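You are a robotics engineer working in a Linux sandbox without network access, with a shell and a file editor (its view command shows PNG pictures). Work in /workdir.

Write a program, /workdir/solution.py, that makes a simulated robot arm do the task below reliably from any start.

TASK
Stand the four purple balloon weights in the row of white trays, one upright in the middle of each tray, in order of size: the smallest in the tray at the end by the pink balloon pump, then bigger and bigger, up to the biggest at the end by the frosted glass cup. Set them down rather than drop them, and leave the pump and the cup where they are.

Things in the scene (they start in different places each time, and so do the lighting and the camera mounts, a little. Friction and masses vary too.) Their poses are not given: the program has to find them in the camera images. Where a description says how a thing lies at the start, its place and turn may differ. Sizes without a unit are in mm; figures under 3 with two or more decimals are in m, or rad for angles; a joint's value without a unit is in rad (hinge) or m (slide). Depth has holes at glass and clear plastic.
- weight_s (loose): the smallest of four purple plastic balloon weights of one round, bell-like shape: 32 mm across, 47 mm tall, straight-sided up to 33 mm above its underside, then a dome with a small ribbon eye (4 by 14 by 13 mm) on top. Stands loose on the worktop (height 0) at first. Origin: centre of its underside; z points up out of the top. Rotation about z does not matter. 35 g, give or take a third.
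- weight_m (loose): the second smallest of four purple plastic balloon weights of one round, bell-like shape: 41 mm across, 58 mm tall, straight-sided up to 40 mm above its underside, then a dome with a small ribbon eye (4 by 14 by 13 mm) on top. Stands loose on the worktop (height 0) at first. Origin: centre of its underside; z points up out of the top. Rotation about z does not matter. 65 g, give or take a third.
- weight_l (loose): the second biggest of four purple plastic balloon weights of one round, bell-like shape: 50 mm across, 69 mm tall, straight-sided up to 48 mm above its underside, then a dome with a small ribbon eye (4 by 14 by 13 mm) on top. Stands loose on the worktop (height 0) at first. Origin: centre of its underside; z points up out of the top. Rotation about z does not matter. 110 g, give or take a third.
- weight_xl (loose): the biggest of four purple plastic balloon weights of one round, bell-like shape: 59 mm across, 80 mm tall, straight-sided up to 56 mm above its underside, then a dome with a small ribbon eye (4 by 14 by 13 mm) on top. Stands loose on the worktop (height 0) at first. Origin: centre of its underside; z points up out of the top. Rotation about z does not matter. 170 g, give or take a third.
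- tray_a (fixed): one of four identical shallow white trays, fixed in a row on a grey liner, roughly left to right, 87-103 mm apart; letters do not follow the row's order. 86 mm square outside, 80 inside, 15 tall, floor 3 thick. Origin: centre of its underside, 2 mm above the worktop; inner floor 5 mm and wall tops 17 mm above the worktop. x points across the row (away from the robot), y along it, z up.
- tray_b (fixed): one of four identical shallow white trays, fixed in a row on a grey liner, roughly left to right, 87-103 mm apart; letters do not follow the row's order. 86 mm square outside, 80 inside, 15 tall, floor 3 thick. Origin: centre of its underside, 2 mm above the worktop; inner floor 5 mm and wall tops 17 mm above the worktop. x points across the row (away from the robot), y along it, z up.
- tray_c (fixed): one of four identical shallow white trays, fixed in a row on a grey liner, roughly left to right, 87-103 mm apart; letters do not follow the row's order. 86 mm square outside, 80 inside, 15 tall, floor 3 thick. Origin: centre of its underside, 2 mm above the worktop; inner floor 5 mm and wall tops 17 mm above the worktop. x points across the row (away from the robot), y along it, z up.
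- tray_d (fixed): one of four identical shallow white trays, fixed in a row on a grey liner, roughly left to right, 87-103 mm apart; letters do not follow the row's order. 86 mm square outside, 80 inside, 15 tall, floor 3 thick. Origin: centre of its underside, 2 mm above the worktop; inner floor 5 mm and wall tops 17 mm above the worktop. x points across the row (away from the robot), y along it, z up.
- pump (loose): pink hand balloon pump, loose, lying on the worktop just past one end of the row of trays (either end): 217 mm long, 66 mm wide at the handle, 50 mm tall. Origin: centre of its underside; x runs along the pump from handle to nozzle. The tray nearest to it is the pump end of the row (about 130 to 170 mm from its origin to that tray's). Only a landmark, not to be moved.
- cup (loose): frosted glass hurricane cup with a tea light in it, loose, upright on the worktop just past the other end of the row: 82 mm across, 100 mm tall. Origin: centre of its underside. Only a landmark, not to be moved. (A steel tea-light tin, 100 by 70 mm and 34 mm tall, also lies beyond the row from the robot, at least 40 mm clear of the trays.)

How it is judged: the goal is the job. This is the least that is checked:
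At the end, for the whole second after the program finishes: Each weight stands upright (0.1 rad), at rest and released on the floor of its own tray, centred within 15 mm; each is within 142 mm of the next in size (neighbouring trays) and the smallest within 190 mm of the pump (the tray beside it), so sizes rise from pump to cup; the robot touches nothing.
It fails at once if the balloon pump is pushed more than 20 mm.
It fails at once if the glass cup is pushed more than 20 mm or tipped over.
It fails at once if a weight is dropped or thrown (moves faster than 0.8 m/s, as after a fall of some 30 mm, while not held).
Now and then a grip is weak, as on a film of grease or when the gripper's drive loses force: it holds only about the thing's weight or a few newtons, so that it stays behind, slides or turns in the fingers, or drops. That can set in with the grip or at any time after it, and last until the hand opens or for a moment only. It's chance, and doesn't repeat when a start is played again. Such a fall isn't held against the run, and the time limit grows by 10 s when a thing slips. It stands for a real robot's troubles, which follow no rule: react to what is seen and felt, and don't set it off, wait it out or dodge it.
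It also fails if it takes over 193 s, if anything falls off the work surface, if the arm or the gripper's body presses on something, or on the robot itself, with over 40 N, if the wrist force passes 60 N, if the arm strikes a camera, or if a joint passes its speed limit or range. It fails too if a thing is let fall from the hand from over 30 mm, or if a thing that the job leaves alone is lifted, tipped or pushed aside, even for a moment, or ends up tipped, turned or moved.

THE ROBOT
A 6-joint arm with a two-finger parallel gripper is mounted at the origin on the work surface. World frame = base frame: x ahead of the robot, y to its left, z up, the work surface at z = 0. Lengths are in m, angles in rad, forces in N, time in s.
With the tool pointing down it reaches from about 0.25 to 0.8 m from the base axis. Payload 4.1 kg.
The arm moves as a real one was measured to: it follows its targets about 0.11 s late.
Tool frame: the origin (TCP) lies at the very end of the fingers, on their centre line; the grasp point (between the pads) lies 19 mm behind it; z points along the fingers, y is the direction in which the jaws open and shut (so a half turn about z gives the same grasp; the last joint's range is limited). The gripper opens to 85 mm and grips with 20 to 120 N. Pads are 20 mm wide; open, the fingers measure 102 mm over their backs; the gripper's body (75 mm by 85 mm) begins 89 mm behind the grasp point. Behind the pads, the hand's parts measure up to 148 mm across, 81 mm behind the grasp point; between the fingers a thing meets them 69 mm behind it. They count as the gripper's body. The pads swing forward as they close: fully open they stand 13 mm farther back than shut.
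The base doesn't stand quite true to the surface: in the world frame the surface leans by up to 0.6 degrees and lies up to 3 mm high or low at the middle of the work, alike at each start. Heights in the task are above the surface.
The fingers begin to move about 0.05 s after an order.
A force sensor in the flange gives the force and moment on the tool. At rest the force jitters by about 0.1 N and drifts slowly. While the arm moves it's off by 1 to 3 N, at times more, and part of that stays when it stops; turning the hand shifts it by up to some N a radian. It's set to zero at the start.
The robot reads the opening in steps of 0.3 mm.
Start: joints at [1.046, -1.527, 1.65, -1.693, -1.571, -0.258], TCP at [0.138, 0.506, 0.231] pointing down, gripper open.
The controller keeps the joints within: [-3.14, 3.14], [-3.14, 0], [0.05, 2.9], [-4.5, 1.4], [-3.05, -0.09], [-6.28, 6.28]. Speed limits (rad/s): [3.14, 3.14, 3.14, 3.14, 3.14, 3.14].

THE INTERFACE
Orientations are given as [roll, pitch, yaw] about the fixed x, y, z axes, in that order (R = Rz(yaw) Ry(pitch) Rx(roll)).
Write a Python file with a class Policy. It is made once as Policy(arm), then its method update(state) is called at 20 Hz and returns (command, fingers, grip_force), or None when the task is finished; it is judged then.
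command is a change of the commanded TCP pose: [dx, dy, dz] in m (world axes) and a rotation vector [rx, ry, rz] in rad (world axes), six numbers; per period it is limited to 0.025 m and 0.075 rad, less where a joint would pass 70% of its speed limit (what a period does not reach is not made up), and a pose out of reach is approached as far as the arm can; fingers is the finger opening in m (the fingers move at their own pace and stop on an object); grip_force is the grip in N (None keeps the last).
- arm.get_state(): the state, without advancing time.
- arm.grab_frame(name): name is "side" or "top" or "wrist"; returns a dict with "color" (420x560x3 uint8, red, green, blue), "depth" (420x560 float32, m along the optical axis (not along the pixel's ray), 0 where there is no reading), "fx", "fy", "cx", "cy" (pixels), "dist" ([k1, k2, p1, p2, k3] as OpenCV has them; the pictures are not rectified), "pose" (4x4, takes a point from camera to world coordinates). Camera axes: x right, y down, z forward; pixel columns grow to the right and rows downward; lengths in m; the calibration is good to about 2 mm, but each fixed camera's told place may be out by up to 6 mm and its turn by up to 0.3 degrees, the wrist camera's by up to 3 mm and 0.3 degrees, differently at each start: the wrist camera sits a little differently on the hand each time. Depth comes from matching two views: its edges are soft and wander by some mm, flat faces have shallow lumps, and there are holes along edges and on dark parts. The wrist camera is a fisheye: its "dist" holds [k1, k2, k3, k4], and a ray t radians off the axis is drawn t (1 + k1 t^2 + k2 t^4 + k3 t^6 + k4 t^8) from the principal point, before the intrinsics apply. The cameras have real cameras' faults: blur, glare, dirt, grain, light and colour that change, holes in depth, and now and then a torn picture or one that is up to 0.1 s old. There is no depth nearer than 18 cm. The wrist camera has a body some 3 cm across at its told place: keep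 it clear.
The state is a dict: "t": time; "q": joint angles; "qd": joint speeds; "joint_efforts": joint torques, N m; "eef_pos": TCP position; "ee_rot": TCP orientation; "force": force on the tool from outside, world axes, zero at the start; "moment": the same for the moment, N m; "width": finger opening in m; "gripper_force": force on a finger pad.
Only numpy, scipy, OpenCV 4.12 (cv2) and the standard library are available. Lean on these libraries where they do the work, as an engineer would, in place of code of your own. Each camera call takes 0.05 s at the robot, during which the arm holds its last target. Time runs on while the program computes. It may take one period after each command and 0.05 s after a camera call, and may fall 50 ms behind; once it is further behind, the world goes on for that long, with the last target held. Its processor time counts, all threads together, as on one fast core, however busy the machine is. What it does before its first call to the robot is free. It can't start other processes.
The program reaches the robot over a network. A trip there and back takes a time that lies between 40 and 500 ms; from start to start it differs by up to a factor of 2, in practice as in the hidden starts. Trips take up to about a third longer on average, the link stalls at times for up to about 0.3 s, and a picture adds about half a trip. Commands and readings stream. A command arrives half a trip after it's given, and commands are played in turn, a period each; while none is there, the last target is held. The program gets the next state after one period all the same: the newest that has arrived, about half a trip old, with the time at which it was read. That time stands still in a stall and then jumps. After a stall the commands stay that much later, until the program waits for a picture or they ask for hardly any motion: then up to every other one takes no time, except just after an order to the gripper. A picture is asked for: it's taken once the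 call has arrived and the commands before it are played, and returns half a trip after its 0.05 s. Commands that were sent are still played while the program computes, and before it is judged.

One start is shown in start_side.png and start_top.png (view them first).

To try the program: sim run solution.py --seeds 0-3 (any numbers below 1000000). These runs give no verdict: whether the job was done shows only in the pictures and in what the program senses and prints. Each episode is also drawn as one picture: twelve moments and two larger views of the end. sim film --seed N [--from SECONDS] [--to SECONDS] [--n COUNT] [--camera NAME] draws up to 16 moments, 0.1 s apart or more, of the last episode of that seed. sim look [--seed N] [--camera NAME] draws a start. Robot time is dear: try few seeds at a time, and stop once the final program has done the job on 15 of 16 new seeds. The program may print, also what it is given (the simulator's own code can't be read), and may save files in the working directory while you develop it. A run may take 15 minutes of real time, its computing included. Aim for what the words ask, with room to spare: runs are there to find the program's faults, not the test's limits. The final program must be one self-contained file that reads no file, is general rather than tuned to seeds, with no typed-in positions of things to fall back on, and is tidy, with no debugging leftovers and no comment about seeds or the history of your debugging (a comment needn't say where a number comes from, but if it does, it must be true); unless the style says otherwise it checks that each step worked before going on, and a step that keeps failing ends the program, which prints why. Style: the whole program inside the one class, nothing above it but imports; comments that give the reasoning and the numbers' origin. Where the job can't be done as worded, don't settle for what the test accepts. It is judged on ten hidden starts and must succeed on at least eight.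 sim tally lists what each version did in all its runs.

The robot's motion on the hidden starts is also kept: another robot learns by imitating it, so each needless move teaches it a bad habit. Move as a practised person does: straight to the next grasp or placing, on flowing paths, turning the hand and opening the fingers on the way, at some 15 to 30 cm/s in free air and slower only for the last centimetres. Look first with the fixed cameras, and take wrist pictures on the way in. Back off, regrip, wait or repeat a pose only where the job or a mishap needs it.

View /workdir/start_side.png

View /workdir/start_top.png

```bash
cd /workdir; ls -la; sim --help; sim run --help; sim look --help; sim film --help; nproc; python3 -c "import numpy, scipy, cv2; print(numpy.__version__, scipy.__version__, cv2.__version__)"; python3 -c "import matplotlib"
```

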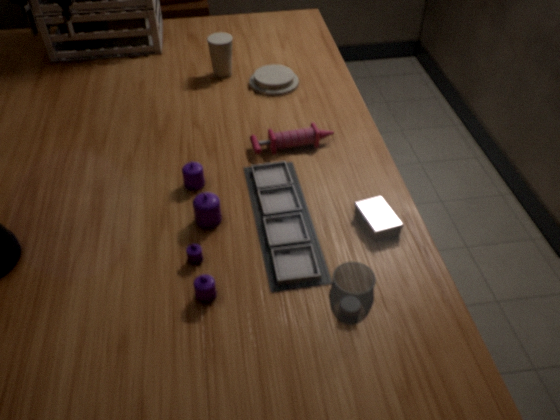

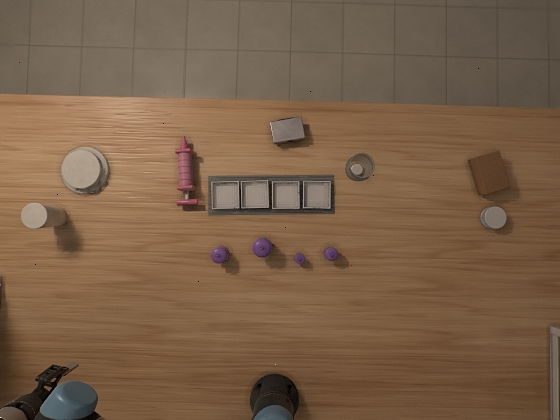

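```text
total 596
drwxr-xr-x  3 agent agent   4096 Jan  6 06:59 .
drwxr-xr-x 23 root  root    4096 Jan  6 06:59 ..
drwxr-xr-x  2 agent agent   4096 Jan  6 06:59 pics
-rw-r--r--  1 agent agent 343090 Jan  1  1970 start_side.png
-rw-r--r--  1 agent agent 252838 Jan  1  1970 start_top.png
usage: sim [-h] {run,look,film,tally} ...

positional arguments:
  {run,look,film,tally}

options:
  -h, --help            show this help message and exit
usage: sim run [-h] [--seeds SEEDS] [--film] program

positional arguments:
  program

options:
  -h, --help     show this help message and exit
  --seeds SEEDS
  --film
usage: sim look [-h] [--seed SEED] [--camera CAMERA]

options:
  -h, --help       show this help message and exit
  --seed SEED
  --camera CAMERA
usage: sim film [-h] [--seed SEED] [--from START] [--to STOP] [--n N]
                [--camera CAMERA]

options:
  -h, --help       show this help message and exit
  --seed SEED
  --from START
  --to STOP
  --n N
  --camera CAMERA
4
2.3.5 1.16.1 4.12.0
Traceback (most recent call last):
  File "<string>", line 1, in <module>
    import matplotlib
ModuleNotFoundError: No module named 'matplotlib'
```

```bash
cd /workdir; mkdir -p dev; cat > dev/probe.py <<'E'
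import numpy as np, pickle, time, os
class Policy:
    def __init__(s, arm):
        s.arm=arm
    def update(s, st):
        print(st)
        out={'st':st}
        for n in ['top','side','wrist','top','side']:
            f=s.arm.grab_frame(n); out.setdefault(n,[]).append(f)
            print(n, s.arm.get_state()['t'], {k:v for k,v in f.items() if k not in('color','depth')})
        pickle.dump(out,open('/workdir/dev/p_%d.pkl'%int(time.time()*1000),'wb'))
        return None
E
sim run dev/probe.py --seeds 0-5; ls dev pics
```

```text
seed 0: ran (3.73 s, 0.1 s of it while the program computed)
  peaks (forces smoothed over 0.04 s; joint_speed as a share of its limit): {'wrist_N': 0.02, 'joint_speed': 0.0}
  printed:
    {'t': 0.0, 'q': array([ 1.045896, -1.527096,  1.649604, -1.6932  , -1.5708  , -0.258108]), 'qd': array([ 3.91543718e-04, -1.79876264e-04, -5.33250296e-04, -7.88234504e-04,
           -4.31461895e-04,  5.02753969e-05]), 'joint_efforts': array([-1.41424253e-01, -2.43603164e+01, -2.29996834e+01, -2.57121460e+00,
           -3.05936583e-04,  1.35938793e-02]), 'eef_pos': array([0.13841112, 0.50641127, 0.23115472]), 'ee_rot': array([-3.14156958e+00,  1.01808525e-04,  1.30400400e+00]), 'force': array([0., 0., 0.]), 'moment': array([-7.61587444e-05, -1.07157786e-03,  6.48208594e-04]), 'gripper_force': 0.0, 'width': 0.08532400000000001}
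    top 0.4167 {'fx': 377.475, 'fy': 377.06666666666666, 'cx': 287.94083333333333, 'cy': 210.02499999999998, 'dist': array([-5.457e-02,  6.415e-02,  2.800e-04, -1.000e-05, -2.073e-02]), 'pose': array([[-0.00731697, -0.99673462,  0.0804149 ,  0.51972644],
           [-0.99992206,  0.00647938, -0.01067189, -0.01541949],
           [ 0.01011601, -0.08048672, -0.99670435,  1.17126985],
           [ 0.        ,  0.        ,  0.        ,  1.        ]])}
    side 0.8917 {'fx': 532.1750000000001, 'fy': 532.1750000000001, 'cx': 272.5, 'cy': 216.9375, 'dist': array([0.0151, 0.    , 0.    , 0.    , 0.    ]), 'pose': array([[ 0.99294302, -0.08070025,  0.08690006,  0.51358337],
           [-0.11857957, -0.68637604,  0.71751433, -0.84219631],
           [ 0.00174254, -0.72275542, -0.6911017 ,  0.81960471],
           [ 0.        ,  0.        ,  0.        ,  1.        ]])}
    wrist 1.3417 {'fx': 366.8875, 'fy': 366.625, 'cx': 279.5, 'cy': 209.5, 'dist': array([-0.012,  0.   ,  0.   ,  0.   ]), 'pose': array([[ 9.64371252e-01, -2.56477255e-01, -6.48652933e-02,
             1.53452965e-01],
           [-2.64552432e-01, -9.34641125e-01, -2.37608879e-01,
             5.79247850e-01],
           [ 3.15502325e-04,  2.46303443e-01, -9.69192713e-01,
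             4.20175906e-01],
           [ 0.00000000e+00,  0.00000000e+00,  0.00000000e+00,
             1.00000000e+00]])}
    top 1.775 {'fx': 377.475, 'fy': 377.06666666666666, 'cx': 287.94083333333333, 'cy': 210.02499999999998, 'dist': array([-5.457e-02,  6.415e-02,  2.800e-04, -1.000e-05, -2.073e-02]), 'pose': array([[-0.00731697, -0.99673462,  0.0804149 ,  0.51972644],
           [-0.99992206,  0.00647938, -0.01067189, -0.01541949],
           [ 0.01011601, -0.08048672, -0.99670435,  1.17126985],
           [ 0.        ,  0.        ,  0.        ,  1.        ]])}
    side 2.3 {'fx': 532.1750000000001, 'fy': 532.1750000000001, 'cx': 272.5, 'cy': 216.9375, 'dist': array([0.0151, 0.    , 0.    , 0.    , 0.    ]), 'pose': array([[ 0.99294302, -0.08070025,  0.08690006,  0.51358337],
           [-0.11857957, -0.68637604,  0.71751433, -0.84219631],
           [ 0.00174254, -0.72275542, -0.6911017 ,  0.81960471],
           [ 0.        ,  0.        ,  0.        ,  1.        ]])}
seed 1: ran (3.38 s, 0.1 s of it while the program computed)
  peaks (forces smoothed over 0.04 s; joint_speed as a share of its limit): {'wrist_N': 0.02, 'joint_speed': 0.0}
  printed:
    {'t': 0.0, 'q': array([ 1.045896, -1.527096,  1.649604, -1.6932  , -1.5708  , -0.258096]), 'qd': array([-0.00016093,  0.00020958, -0.00041542, -0.00048898,  0.00110591,
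            0.00074737]), 'joint_efforts': array([ -0.13405446, -24.40488155, -22.98286293,  -2.56616755,
             0.03724891,   0.03164787]), 'eef_pos': array([0.13841112, 0.50641127, 0.23115472]), 'ee_rot': array([-3.14156958e+00,  1.01808801e-04,  1.30399200e+00]), 'force': array([0., 0., 0.]), 'moment': array([0.0124202 , 0.00827965, 0.00468007]), 'gripper_force': 0.0, 'width': 0.08532400000000001}
    top 0.3583 {'fx': 377.475, 'fy': 377.06666666666666, 'cx': 287.94083333333333, 'cy': 210.02499999999998, 'dist': array([-5.457e-02,  6.415e-02,  2.800e-04, -1.000e-05, -2.073e-02]), 'pose': array([[-0.02010496, -0.99573205,  0.09007488,  0.50233133],
           [-0.99978299,  0.01953121, -0.0072467 , -0.00467823],
           [ 0.0054565 , -0.09020103, -0.99590863,  1.19233577],
           [ 0.        ,  0.        ,  0.        ,  1.        ]])}
    side 0.725 {'fx': 532.1750000000001, 'fy': 532.1750000000001, 'cx': 272.5, 'cy': 216.9375, 'dist': array([0.0151, 0.    , 0.    , 0.    , 0.    ]), 'pose': array([[ 0.98944933, -0.11734556,  0.08497078,  0.51322569],
           [-0.1427786 , -0.69027544,  0.70931946, -0.82775236],
           [-0.02458224, -0.71396767, -0.69974701,  0.8339099 ],
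           [ 0.        ,  0.        ,  0.        ,  1.        ]])}
    wrist 1.1833 {'fx': 366.8875, 'fy': 366.625, 'cx': 279.5, 'cy': 209.5, 'dist': array([-0.012,  0.   ,  0.   ,  0.   ]), 'pose': array([[ 9.64371334e-01, -2.56476926e-01, -6.48653738e-02,
             1.53454330e-01],
           [-2.64552132e-01, -9.34641139e-01, -2.37609154e-01,
             5.79247321e-01],
           [ 3.15418461e-04,  2.46303730e-01, -9.69192640e-01,
             4.20171826e-01],
           [ 0.00000000e+00,  0.00000000e+00,  0.00000000e+00,
             1.00000000e+00]])}
    top 1.575 {'fx': 377.475, 'fy': 377.06666666666666, 'cx': 287.94083333333333, 'cy': 210.02499999999998, 'dist': array([-5.457e-02,  6.415e-02,  2.800e-04, -1.000e-05, -2.073e-02]), 'pose': array([[-0.02010496, -0.99573205,  0.09007488,  0.50233133],
           [-0.99978299,  0.01953121, -0.0072467 , -0.00467823],
           [ 0.0054565 , -0.09020103, -0.99590863,  1.19233577],
           [ 0.        ,  0.        ,  0.        ,  1.        ]])}
    side 1.975 {'fx': 532.1750000000001, 'fy': 532.1750000000001, 'cx': 272.5, 'cy': 216.9375, 'dist': array([0.0151, 0.    , 0.    , 0.    , 0.    ]), 'pose': array([[ 0.98944933, -0.11734556,  0.08497078,  0.51322569],
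           [-0.1427786 , -0.69027544,  0.70931946, -0.82775236],
           [-0.02458224, -0.71396767, -0.69974701,  0.8339099 ],
           [ 0.        ,  0.        ,  0.        ,  1.        ]])}
seed 2: ran (4.78 s)
  peaks (forces smoothed over 0.04 s; joint_speed as a share of its limit): {'wrist_N': 0.02, 'joint_speed': 0.0}
  printed:
    {'t': 0.0, 'q': array([ 1.045908, -1.527096,  1.649604, -1.6932  , -1.5708  , -0.258096]), 'qd': array([-0.00026056, -0.00028923,  0.00077486, -0.00016747,  0.00071879,
           -0.00053718]), 'joint_efforts': array([-1.41302164e-01, -2.44348387e+01, -2.30010115e+01, -2.57189210e+00,
            2.77781990e-03, -2.44808297e-02]), 'eef_pos': array([0.13840504, 0.50641293, 0.23115472]), 'ee_rot': array([-3.14156958e+00,  1.01808801e-04,  1.30400400e+00]), 'force': array([0., 0., 0.]), 'moment': array([-0.00019066,  0.00180438,  0.00136067]), 'gripper_force': 0.0, 'width': 0.08532400000000001}
    top 0.475 {'fx': 377.475, 'fy': 377.06666666666666, 'cx': 287.94083333333333, 'cy': 210.02499999999998, 'dist': array([-5.457e-02,  6.415e-02,  2.800e-04, -1.000e-05, -2.073e-02]), 'pose': array([[ 0.01473159, -0.99622257,  0.08557787,  0.51378816],
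           [-0.99931524, -0.01757437, -0.0325607 ,  0.01231882],
           [ 0.03394168, -0.0850396 , -0.99579929,  1.19744894],
           [ 0.        ,  0.        ,  0.        ,  1.        ]])}
    side 1.125 {'fx': 532.1750000000001, 'fy': 532.1750000000001, 'cx': 272.5, 'cy': 216.9375, 'dist': array([0.0151, 0.    , 0.    , 0.    , 0.    ]), 'pose': array([[ 0.99069269, -0.09270736,  0.0996661 ,  0.50961366],
           [-0.13594634, -0.71060787,  0.69032966, -0.82364689],
           [ 0.00682488, -0.6974538 , -0.71659725,  0.85565368],
           [ 0.        ,  0.        ,  0.        ,  1.        ]])}
    wrist 1.9 {'fx': 366.8875, 'fy': 366.625, 'cx': 279.5, 'cy': 209.5, 'dist': array([-0.012,  0.   ,  0.   ,  0.   ]), 'pose': array([[ 9.64371254e-01, -2.56477250e-01, -6.48652815e-02,
             1.53454934e-01],
           [-2.64552423e-01, -9.34641068e-01, -2.37609111e-01,
             5.79253098e-01],
           [ 3.15575232e-04,  2.46303663e-01, -9.69192657e-01,
             4.20166173e-01],
           [ 0.00000000e+00,  0.00000000e+00,  0.00000000e+00,
             1.00000000e+00]])}
    top 2.5917 {'fx': 377.475, 'fy': 377.06666666666666, 'cx': 287.94083333333333, 'cy': 210.02499999999998, 'dist': array([-5.457e-02,  6.415e-02,  2.800e-04, -1.000e-05, -2.073e-02]), 'pose': array([[ 0.01473159, -0.99622257,  0.08557787,  0.51378816],
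           [-0.99931524, -0.01757437, -0.0325607 ,  0.01231882],
           [ 0.03394168, -0.0850396 , -0.99579929,  1.19744894],
           [ 0.        ,  0.        ,  0.        ,  1.        ]])}
    side 3.2667 {'fx': 532.1750000000001, 'fy': 532.1750000000001, 'cx': 272.5, 'cy': 216.9375, 'dist': array([0.0151, 0.    , 0.    , 0.    , 0.    ]), 'pose': array([[ 0.99069269, -0.09270736,  0.0996661 ,  0.50961366],
           [-0.13594634, -0.71060787,  0.69032966, -0.82364689],
           [ 0.00682488, -0.6974538 , -0.71659725,  0.85565368],
           [ 0.        ,  0.        ,  0.        ,  1.        ]])}
seed 3: ran (3.93 s)
  peaks (forces smoothed over 0.04 s; joint_speed as a share of its limit): {'wrist_N': 0.02, 'joint_speed': 0.0}
  printed:
    {'t': 0.0, 'q': array([ 1.045896, -1.527096,  1.649604, -1.6932  , -1.5708  , -0.258096]), 'qd': array([-3.92132530e-04,  4.67922420e-04,  3.54247537e-04, -8.43966067e-06,
            7.68690454e-05, -3.49563198e-04]), 'joint_efforts': array([-1.69746581e-01, -2.44851697e+01, -2.30086679e+01, -2.53376414e+00,
            1.88150349e-02, -4.87385541e-03]), 'eef_pos': array([0.13841112, 0.50641127, 0.23115472]), 'ee_rot': array([-3.14156958e+00,  1.01808801e-04,  1.30399200e+00]), 'force': array([0., 0., 0.]), 'moment': array([-0.00977773,  0.00153146,  0.00745381]), 'gripper_force': 0.0, 'width': 0.08532400000000001}
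    top 0.3667 {'fx': 377.475, 'fy': 377.06666666666666, 'cx': 287.94083333333333, 'cy': 210.02499999999998, 'dist': array([-5.457e-02,  6.415e-02,  2.800e-04, -1.000e-05, -2.073e-02]), 'pose': array([[ 2.33703705e-02, -9.98197445e-01,  5.52782635e-02,
             5.26822850e-01],
           [-9.99726539e-01, -2.32892517e-02,  2.11128365e-03,
            -4.47187392e-03],
           [-8.20088548e-04, -5.53124886e-02, -9.98468756e-01,
             1.19842518e+00],
           [ 0.00000000e+00,  0.00000000e+00,  0.00000000e+00,
             1.00000000e+00]])}
    side 0.8917 {'fx': 532.1750000000001, 'fy': 532.1750000000001, 'cx': 272.5, 'cy': 216.9375, 'dist': array([0.0151, 0.    , 0.    , 0.    , 0.    ]), 'pose': array([[ 0.99146493, -0.08806751,  0.0961322 ,  0.49313325],
           [-0.13030448, -0.69339507,  0.70867766, -0.81833672],
           [ 0.00424612, -0.71515551, -0.69895248,  0.82021685],
           [ 0.        ,  0.        ,  0.        ,  1.        ]])}
    wrist 1.4667 {'fx': 366.8875, 'fy': 366.625, 'cx': 279.5, 'cy': 209.5, 'dist': array([-0.012,  0.   ,  0.   ,  0.   ]), 'pose': array([[ 9.64371228e-01, -2.56477371e-01, -6.48651881e-02,
             1.53453373e-01],
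           [-2.64552518e-01, -9.34641144e-01, -2.37608704e-01,
             5.79249362e-01],
           [ 3.15582139e-04,  2.46303247e-01, -9.69192763e-01,
             4.20173770e-01],
           [ 0.00000000e+00,  0.00000000e+00,  0.00000000e+00,
             1.00000000e+00]])}
    top 1.9583 {'fx': 377.475, 'fy': 377.06666666666666, 'cx': 287.94083333333333, 'cy': 210.02499999999998, 'dist': array([-5.457e-02,  6.415e-02,  2.800e-04, -1.000e-05, -2.073e-02]), 'pose': array([[ 2.33703705e-02, -9.98197445e-01,  5.52782635e-02,
             5.26822850e-01],
           [-9.99726539e-01, -2.32892517e-02,  2.11128365e-03,
            -4.47187392e-03],
           [-8.20088548e-04, -5.53124886e-02, -9.98468756e-01,
             1.19842518e+00],
           [ 0.00000000e+00,  0.00000000e+00,  0.00000000e+00,
             1.00000000e+00]])}
    side 2.4583 {'fx': 532.1750000000001, 'fy': 532.1750000000001, 'cx': 272.5, 'cy': 216.9375, 'dist': array([0.0151, 0.    , 0.    , 0.    , 0.    ]), 'pose': array([[ 0.99146493, -0.08806751,  0.0961322 ,  0.49313325],
           [-0.13030448, -0.69339507,  0.70867766, -0.81833672],
           [ 0.00424612, -0.71515551, -0.69895248,  0.82021685],
           [ 0.        ,  0.        ,  0.        ,  1.        ]])}
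seed 4: ran (3.53 s)
  peaks (forces smoothed over 0.04 s; joint_speed as a share of its limit): {'wrist_N': 0.02, 'joint_speed': 0.0}
  printed:
    {'t': 0.0, 'q': array([ 1.045896, -1.527096,  1.649604, -1.6932  , -1.5708  , -0.258096]), 'qd': array([-9.52829717e-05,  2.57931486e-04,  3.95714779e-05, -8.12343873e-04,
           -1.34046886e-04,  2.40318011e-04]), 'joint_efforts': array([-1.47229046e-01, -2.44612075e+01, -2.30088201e+01, -2.55841489e+00,
           -2.76155017e-02, -1.85976169e-02]), 'eef_pos': array([0.13841112, 0.50641127, 0.23115472]), 'ee_rot': array([-3.14156958e+00,  1.01808801e-04,  1.30399200e+00]), 'force': array([0., 0., 0.]), 'moment': array([ 0.00173449, -0.00324408,  0.0151807 ]), 'gripper_force': 0.0, 'width': 0.08532400000000001}
    top 0.3333 {'fx': 377.475, 'fy': 377.06666666666666, 'cx': 287.94083333333333, 'cy': 210.02499999999998, 'dist': array([-5.457e-02,  6.415e-02,  2.800e-04, -1.000e-05, -2.073e-02]), 'pose': array([[ 0.01196699, -0.99556285,  0.09333488,  0.5034055 ],
           [-0.99990484, -0.0112738 ,  0.00795066, -0.01775359],
           [-0.00686314, -0.09342114, -0.99560303,  1.19582388],
           [ 0.        ,  0.        ,  0.        ,  1.        ]])}
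    side 0.75 {'fx': 532.1750000000001, 'fy': 532.1750000000001, 'cx': 272.5, 'cy': 216.9375, 'dist': array([0.0151, 0.    , 0.    , 0.    , 0.    ]), 'pose': array([[ 0.99740668, -0.05322278,  0.04844838,  0.52893582],
           [-0.07184733, -0.69676655,  0.71369064, -0.85477845],
           [-0.00422738, -0.7153207 , -0.69878353,  0.84858713],
           [ 0.        ,  0.        ,  0.        ,  1.        ]])}
    wrist 1.175 {'fx': 366.8875, 'fy': 366.625, 'cx': 279.5, 'cy': 209.5, 'dist': array([-0.012,  0.   ,  0.   ,  0.   ]), 'pose': array([[ 9.64371252e-01, -2.56477257e-01, -6.48652765e-02,
             1.53454904e-01],
           [-2.64552430e-01, -9.34641124e-01, -2.37608884e-01,
             5.79245202e-01],
           [ 3.15520048e-04,  2.46303444e-01, -9.69192713e-01,
             4.20171923e-01],
           [ 0.00000000e+00,  0.00000000e+00,  0.00000000e+00,
             1.00000000e+00]])}
    top 1.6583 {'fx': 377.475, 'fy': 377.06666666666666, 'cx': 287.94083333333333, 'cy': 210.02499999999998, 'dist': array([-5.457e-02,  6.415e-02,  2.800e-04, -1.000e-05, -2.073e-02]), 'pose': array([[ 0.01196699, -0.99556285,  0.09333488,  0.5034055 ],
           [-0.99990484, -0.0112738 ,  0.00795066, -0.01775359],
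           [-0.00686314, -0.09342114, -0.99560303,  1.19582388],
           [ 0.        ,  0.        ,  0.        ,  1.        ]])}
    side 2.0917 {'fx': 532.1750000000001, 'fy': 532.1750000000001, 'cx': 272.5, 'cy': 216.9375, 'dist': array([0.0151, 0.    , 0.    , 0.    , 0.    ]), 'pose': array([[ 0.99740668, -0.05322278,  0.04844838,  0.52893582],
           [-0.07184733, -0.69676655,  0.71369064, -0.85477845],
           [-0.00422738, -0.7153207 , -0.69878353,  0.84858713],
           [ 0.        ,  0.        ,  0.        ,  1.        ]])}
seed 5: ran (3.54 s)
  peaks (forces smoothed over 0.04 s; joint_speed as a share of its limit): {'wrist_N': 0.02, 'joint_speed': 0.0}
  printed:
    {'t': 0.0, 'q': array([ 1.045896, -1.527096,  1.649604, -1.6932  , -1.5708  , -0.258108]), 'qd': array([ 2.09125710e-04,  9.11915023e-04, -1.22682979e-04, -1.16879780e-03,
            4.80926454e-04,  3.77139090e-05]), 'joint_efforts': array([-1.43867427e-01, -2.45234951e+01, -2.30428601e+01, -2.54275086e+00,
           -3.67369341e-02,  1.58219995e-02]), 'eef_pos': array([0.13841112, 0.50641127, 0.23115472]), 'ee_rot': array([-3.14156958e+00,  1.01808525e-04,  1.30400400e+00]), 'force': array([0., 0., 0.]), 'moment': array([-0.01460977, -0.00513842, -0.00124642]), 'gripper_force': 0.0, 'width': 0.08532400000000001}
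    top 0.475 {'fx': 377.475, 'fy': 377.06666666666666, 'cx': 287.94083333333333, 'cy': 210.02499999999998, 'dist': array([-5.457e-02,  6.415e-02,  2.800e-04, -1.000e-05, -2.073e-02]), 'pose': array([[-0.01607801, -0.99701456,  0.07552123,  0.51223716],
           [-0.99954504,  0.01409914, -0.02666327,  0.00709268],
           [ 0.02551888, -0.07591556, -0.99678765,  1.18325063],
           [ 0.        ,  0.        ,  0.        ,  1.        ]])}
    side 0.8833 {'fx': 532.1750000000001, 'fy': 532.1750000000001, 'cx': 272.5, 'cy': 216.9375, 'dist': array([0.0151, 0.    , 0.    , 0.    , 0.    ]), 'pose': array([[ 0.98841991, -0.11973138,  0.09322272,  0.49627979],
           [-0.1500875 , -0.68087734,  0.71685409, -0.83101927],
           [-0.0223567 , -0.72254442, -0.6909629 ,  0.83947062],
           [ 0.        ,  0.        ,  0.        ,  1.        ]])}
    wrist 1.2833 {'fx': 366.8875, 'fy': 366.625, 'cx': 279.5, 'cy': 209.5, 'dist': array([-0.012,  0.   ,  0.   ,  0.   ]), 'pose': array([[ 9.64371287e-01, -2.56477152e-01, -6.48651820e-02,
             1.53453895e-01],
           [-2.64552304e-01, -9.34641174e-01, -2.37608827e-01,
             5.79253604e-01],
           [ 3.15565370e-04,  2.46303364e-01, -9.69192733e-01,
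             4.20168916e-01],
           [ 0.00000000e+00,  0.00000000e+00,  0.00000000e+00,
             1.00000000e+00]])}
    top 1.6583 {'fx': 377.475, 'fy': 377.06666666666666, 'cx': 287.94083333333333, 'cy': 210.02499999999998, 'dist': array([-5.457e-02,  6.415e-02,  2.800e-04, -1.000e-05, -2.073e-02]), 'pose': array([[-0.01607801, -0.99701456,  0.07552123,  0.51223716],
           [-0.99954504,  0.01409914, -0.02666327,  0.00709268],
           [ 0.02551888, -0.07591556, -0.99678765,  1.18325063],
           [ 0.        ,  0.        ,  0.        ,  1.        ]])}
    side 2.1083 {'fx': 532.1750000000001, 'fy': 532.1750000000001, 'cx': 272.5, 'cy': 216.9375, 'dist': array([0.0151, 0.    , 0.    , 0.    , 0.    ]), 'pose': array([[ 0.98841991, -0.11973138,  0.09322272,  0.49627979],
           [-0.1500875 , -0.68087734,  0.71685409, -0.83101927],
           [-0.0223567 , -0.72254442, -0.6909629 ,  0.83947062],
           [ 0.        ,  0.        ,  0.        ,  1.        ]])}
6 run
dev:
p_1799218802696.pkl
p_1799218802761.pkl
p_1799218802955.pkl
p_1799218804380.pkl
p_1799218815323.pkl
p_1799218816682.pkl
probe.py

pics:
```

```bash
cd /workdir; cat > dev/v.py <<'E'
import pickle,glob,cv2,numpy as np
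fs=sorted(glob.glob('dev/p_*.pkl'))
D=[pickle.load(open(f,'rb')) for f in fs]
for n in ['top','side']:
    im=[d[n][0]['color'][...,::-1] for d in D]
    cv2.imwrite(f'dev/{n}.png',np.vstack([np.hstack(im[:3]),np.hstack(im[3:])]))
d=D[0]
def dv(z,a,b): 
    c=cv2.applyColorMap((np.clip((z-a)/(b-a),0,1)*255).astype('u1'),cv2.COLORMAP_TURBO); c[z==0]=0; return c
t=d['top'][0]
crop=lambda a:cv2.resize(a[110:300,150:410],None,fx=3.5,fy=3.5,interpolation=cv2.INTER_NEAREST)
cv2.imwrite('dev/a.png',np.hstack([crop(t['color'][...,::-1]),crop(dv(t['depth'],1.08,1.22))]))
w=d['wrist'][0]
cv2.imwrite('dev/b.png',np.hstack([w['color'][...,::-1],dv(w['depth'],.15,.55)]))
E
python3 dev/v.py
```

View /workdir/dev/top.png

View /workdir/dev/side.png

View /workdir/dev/a.png

View /workdir/dev/b.png

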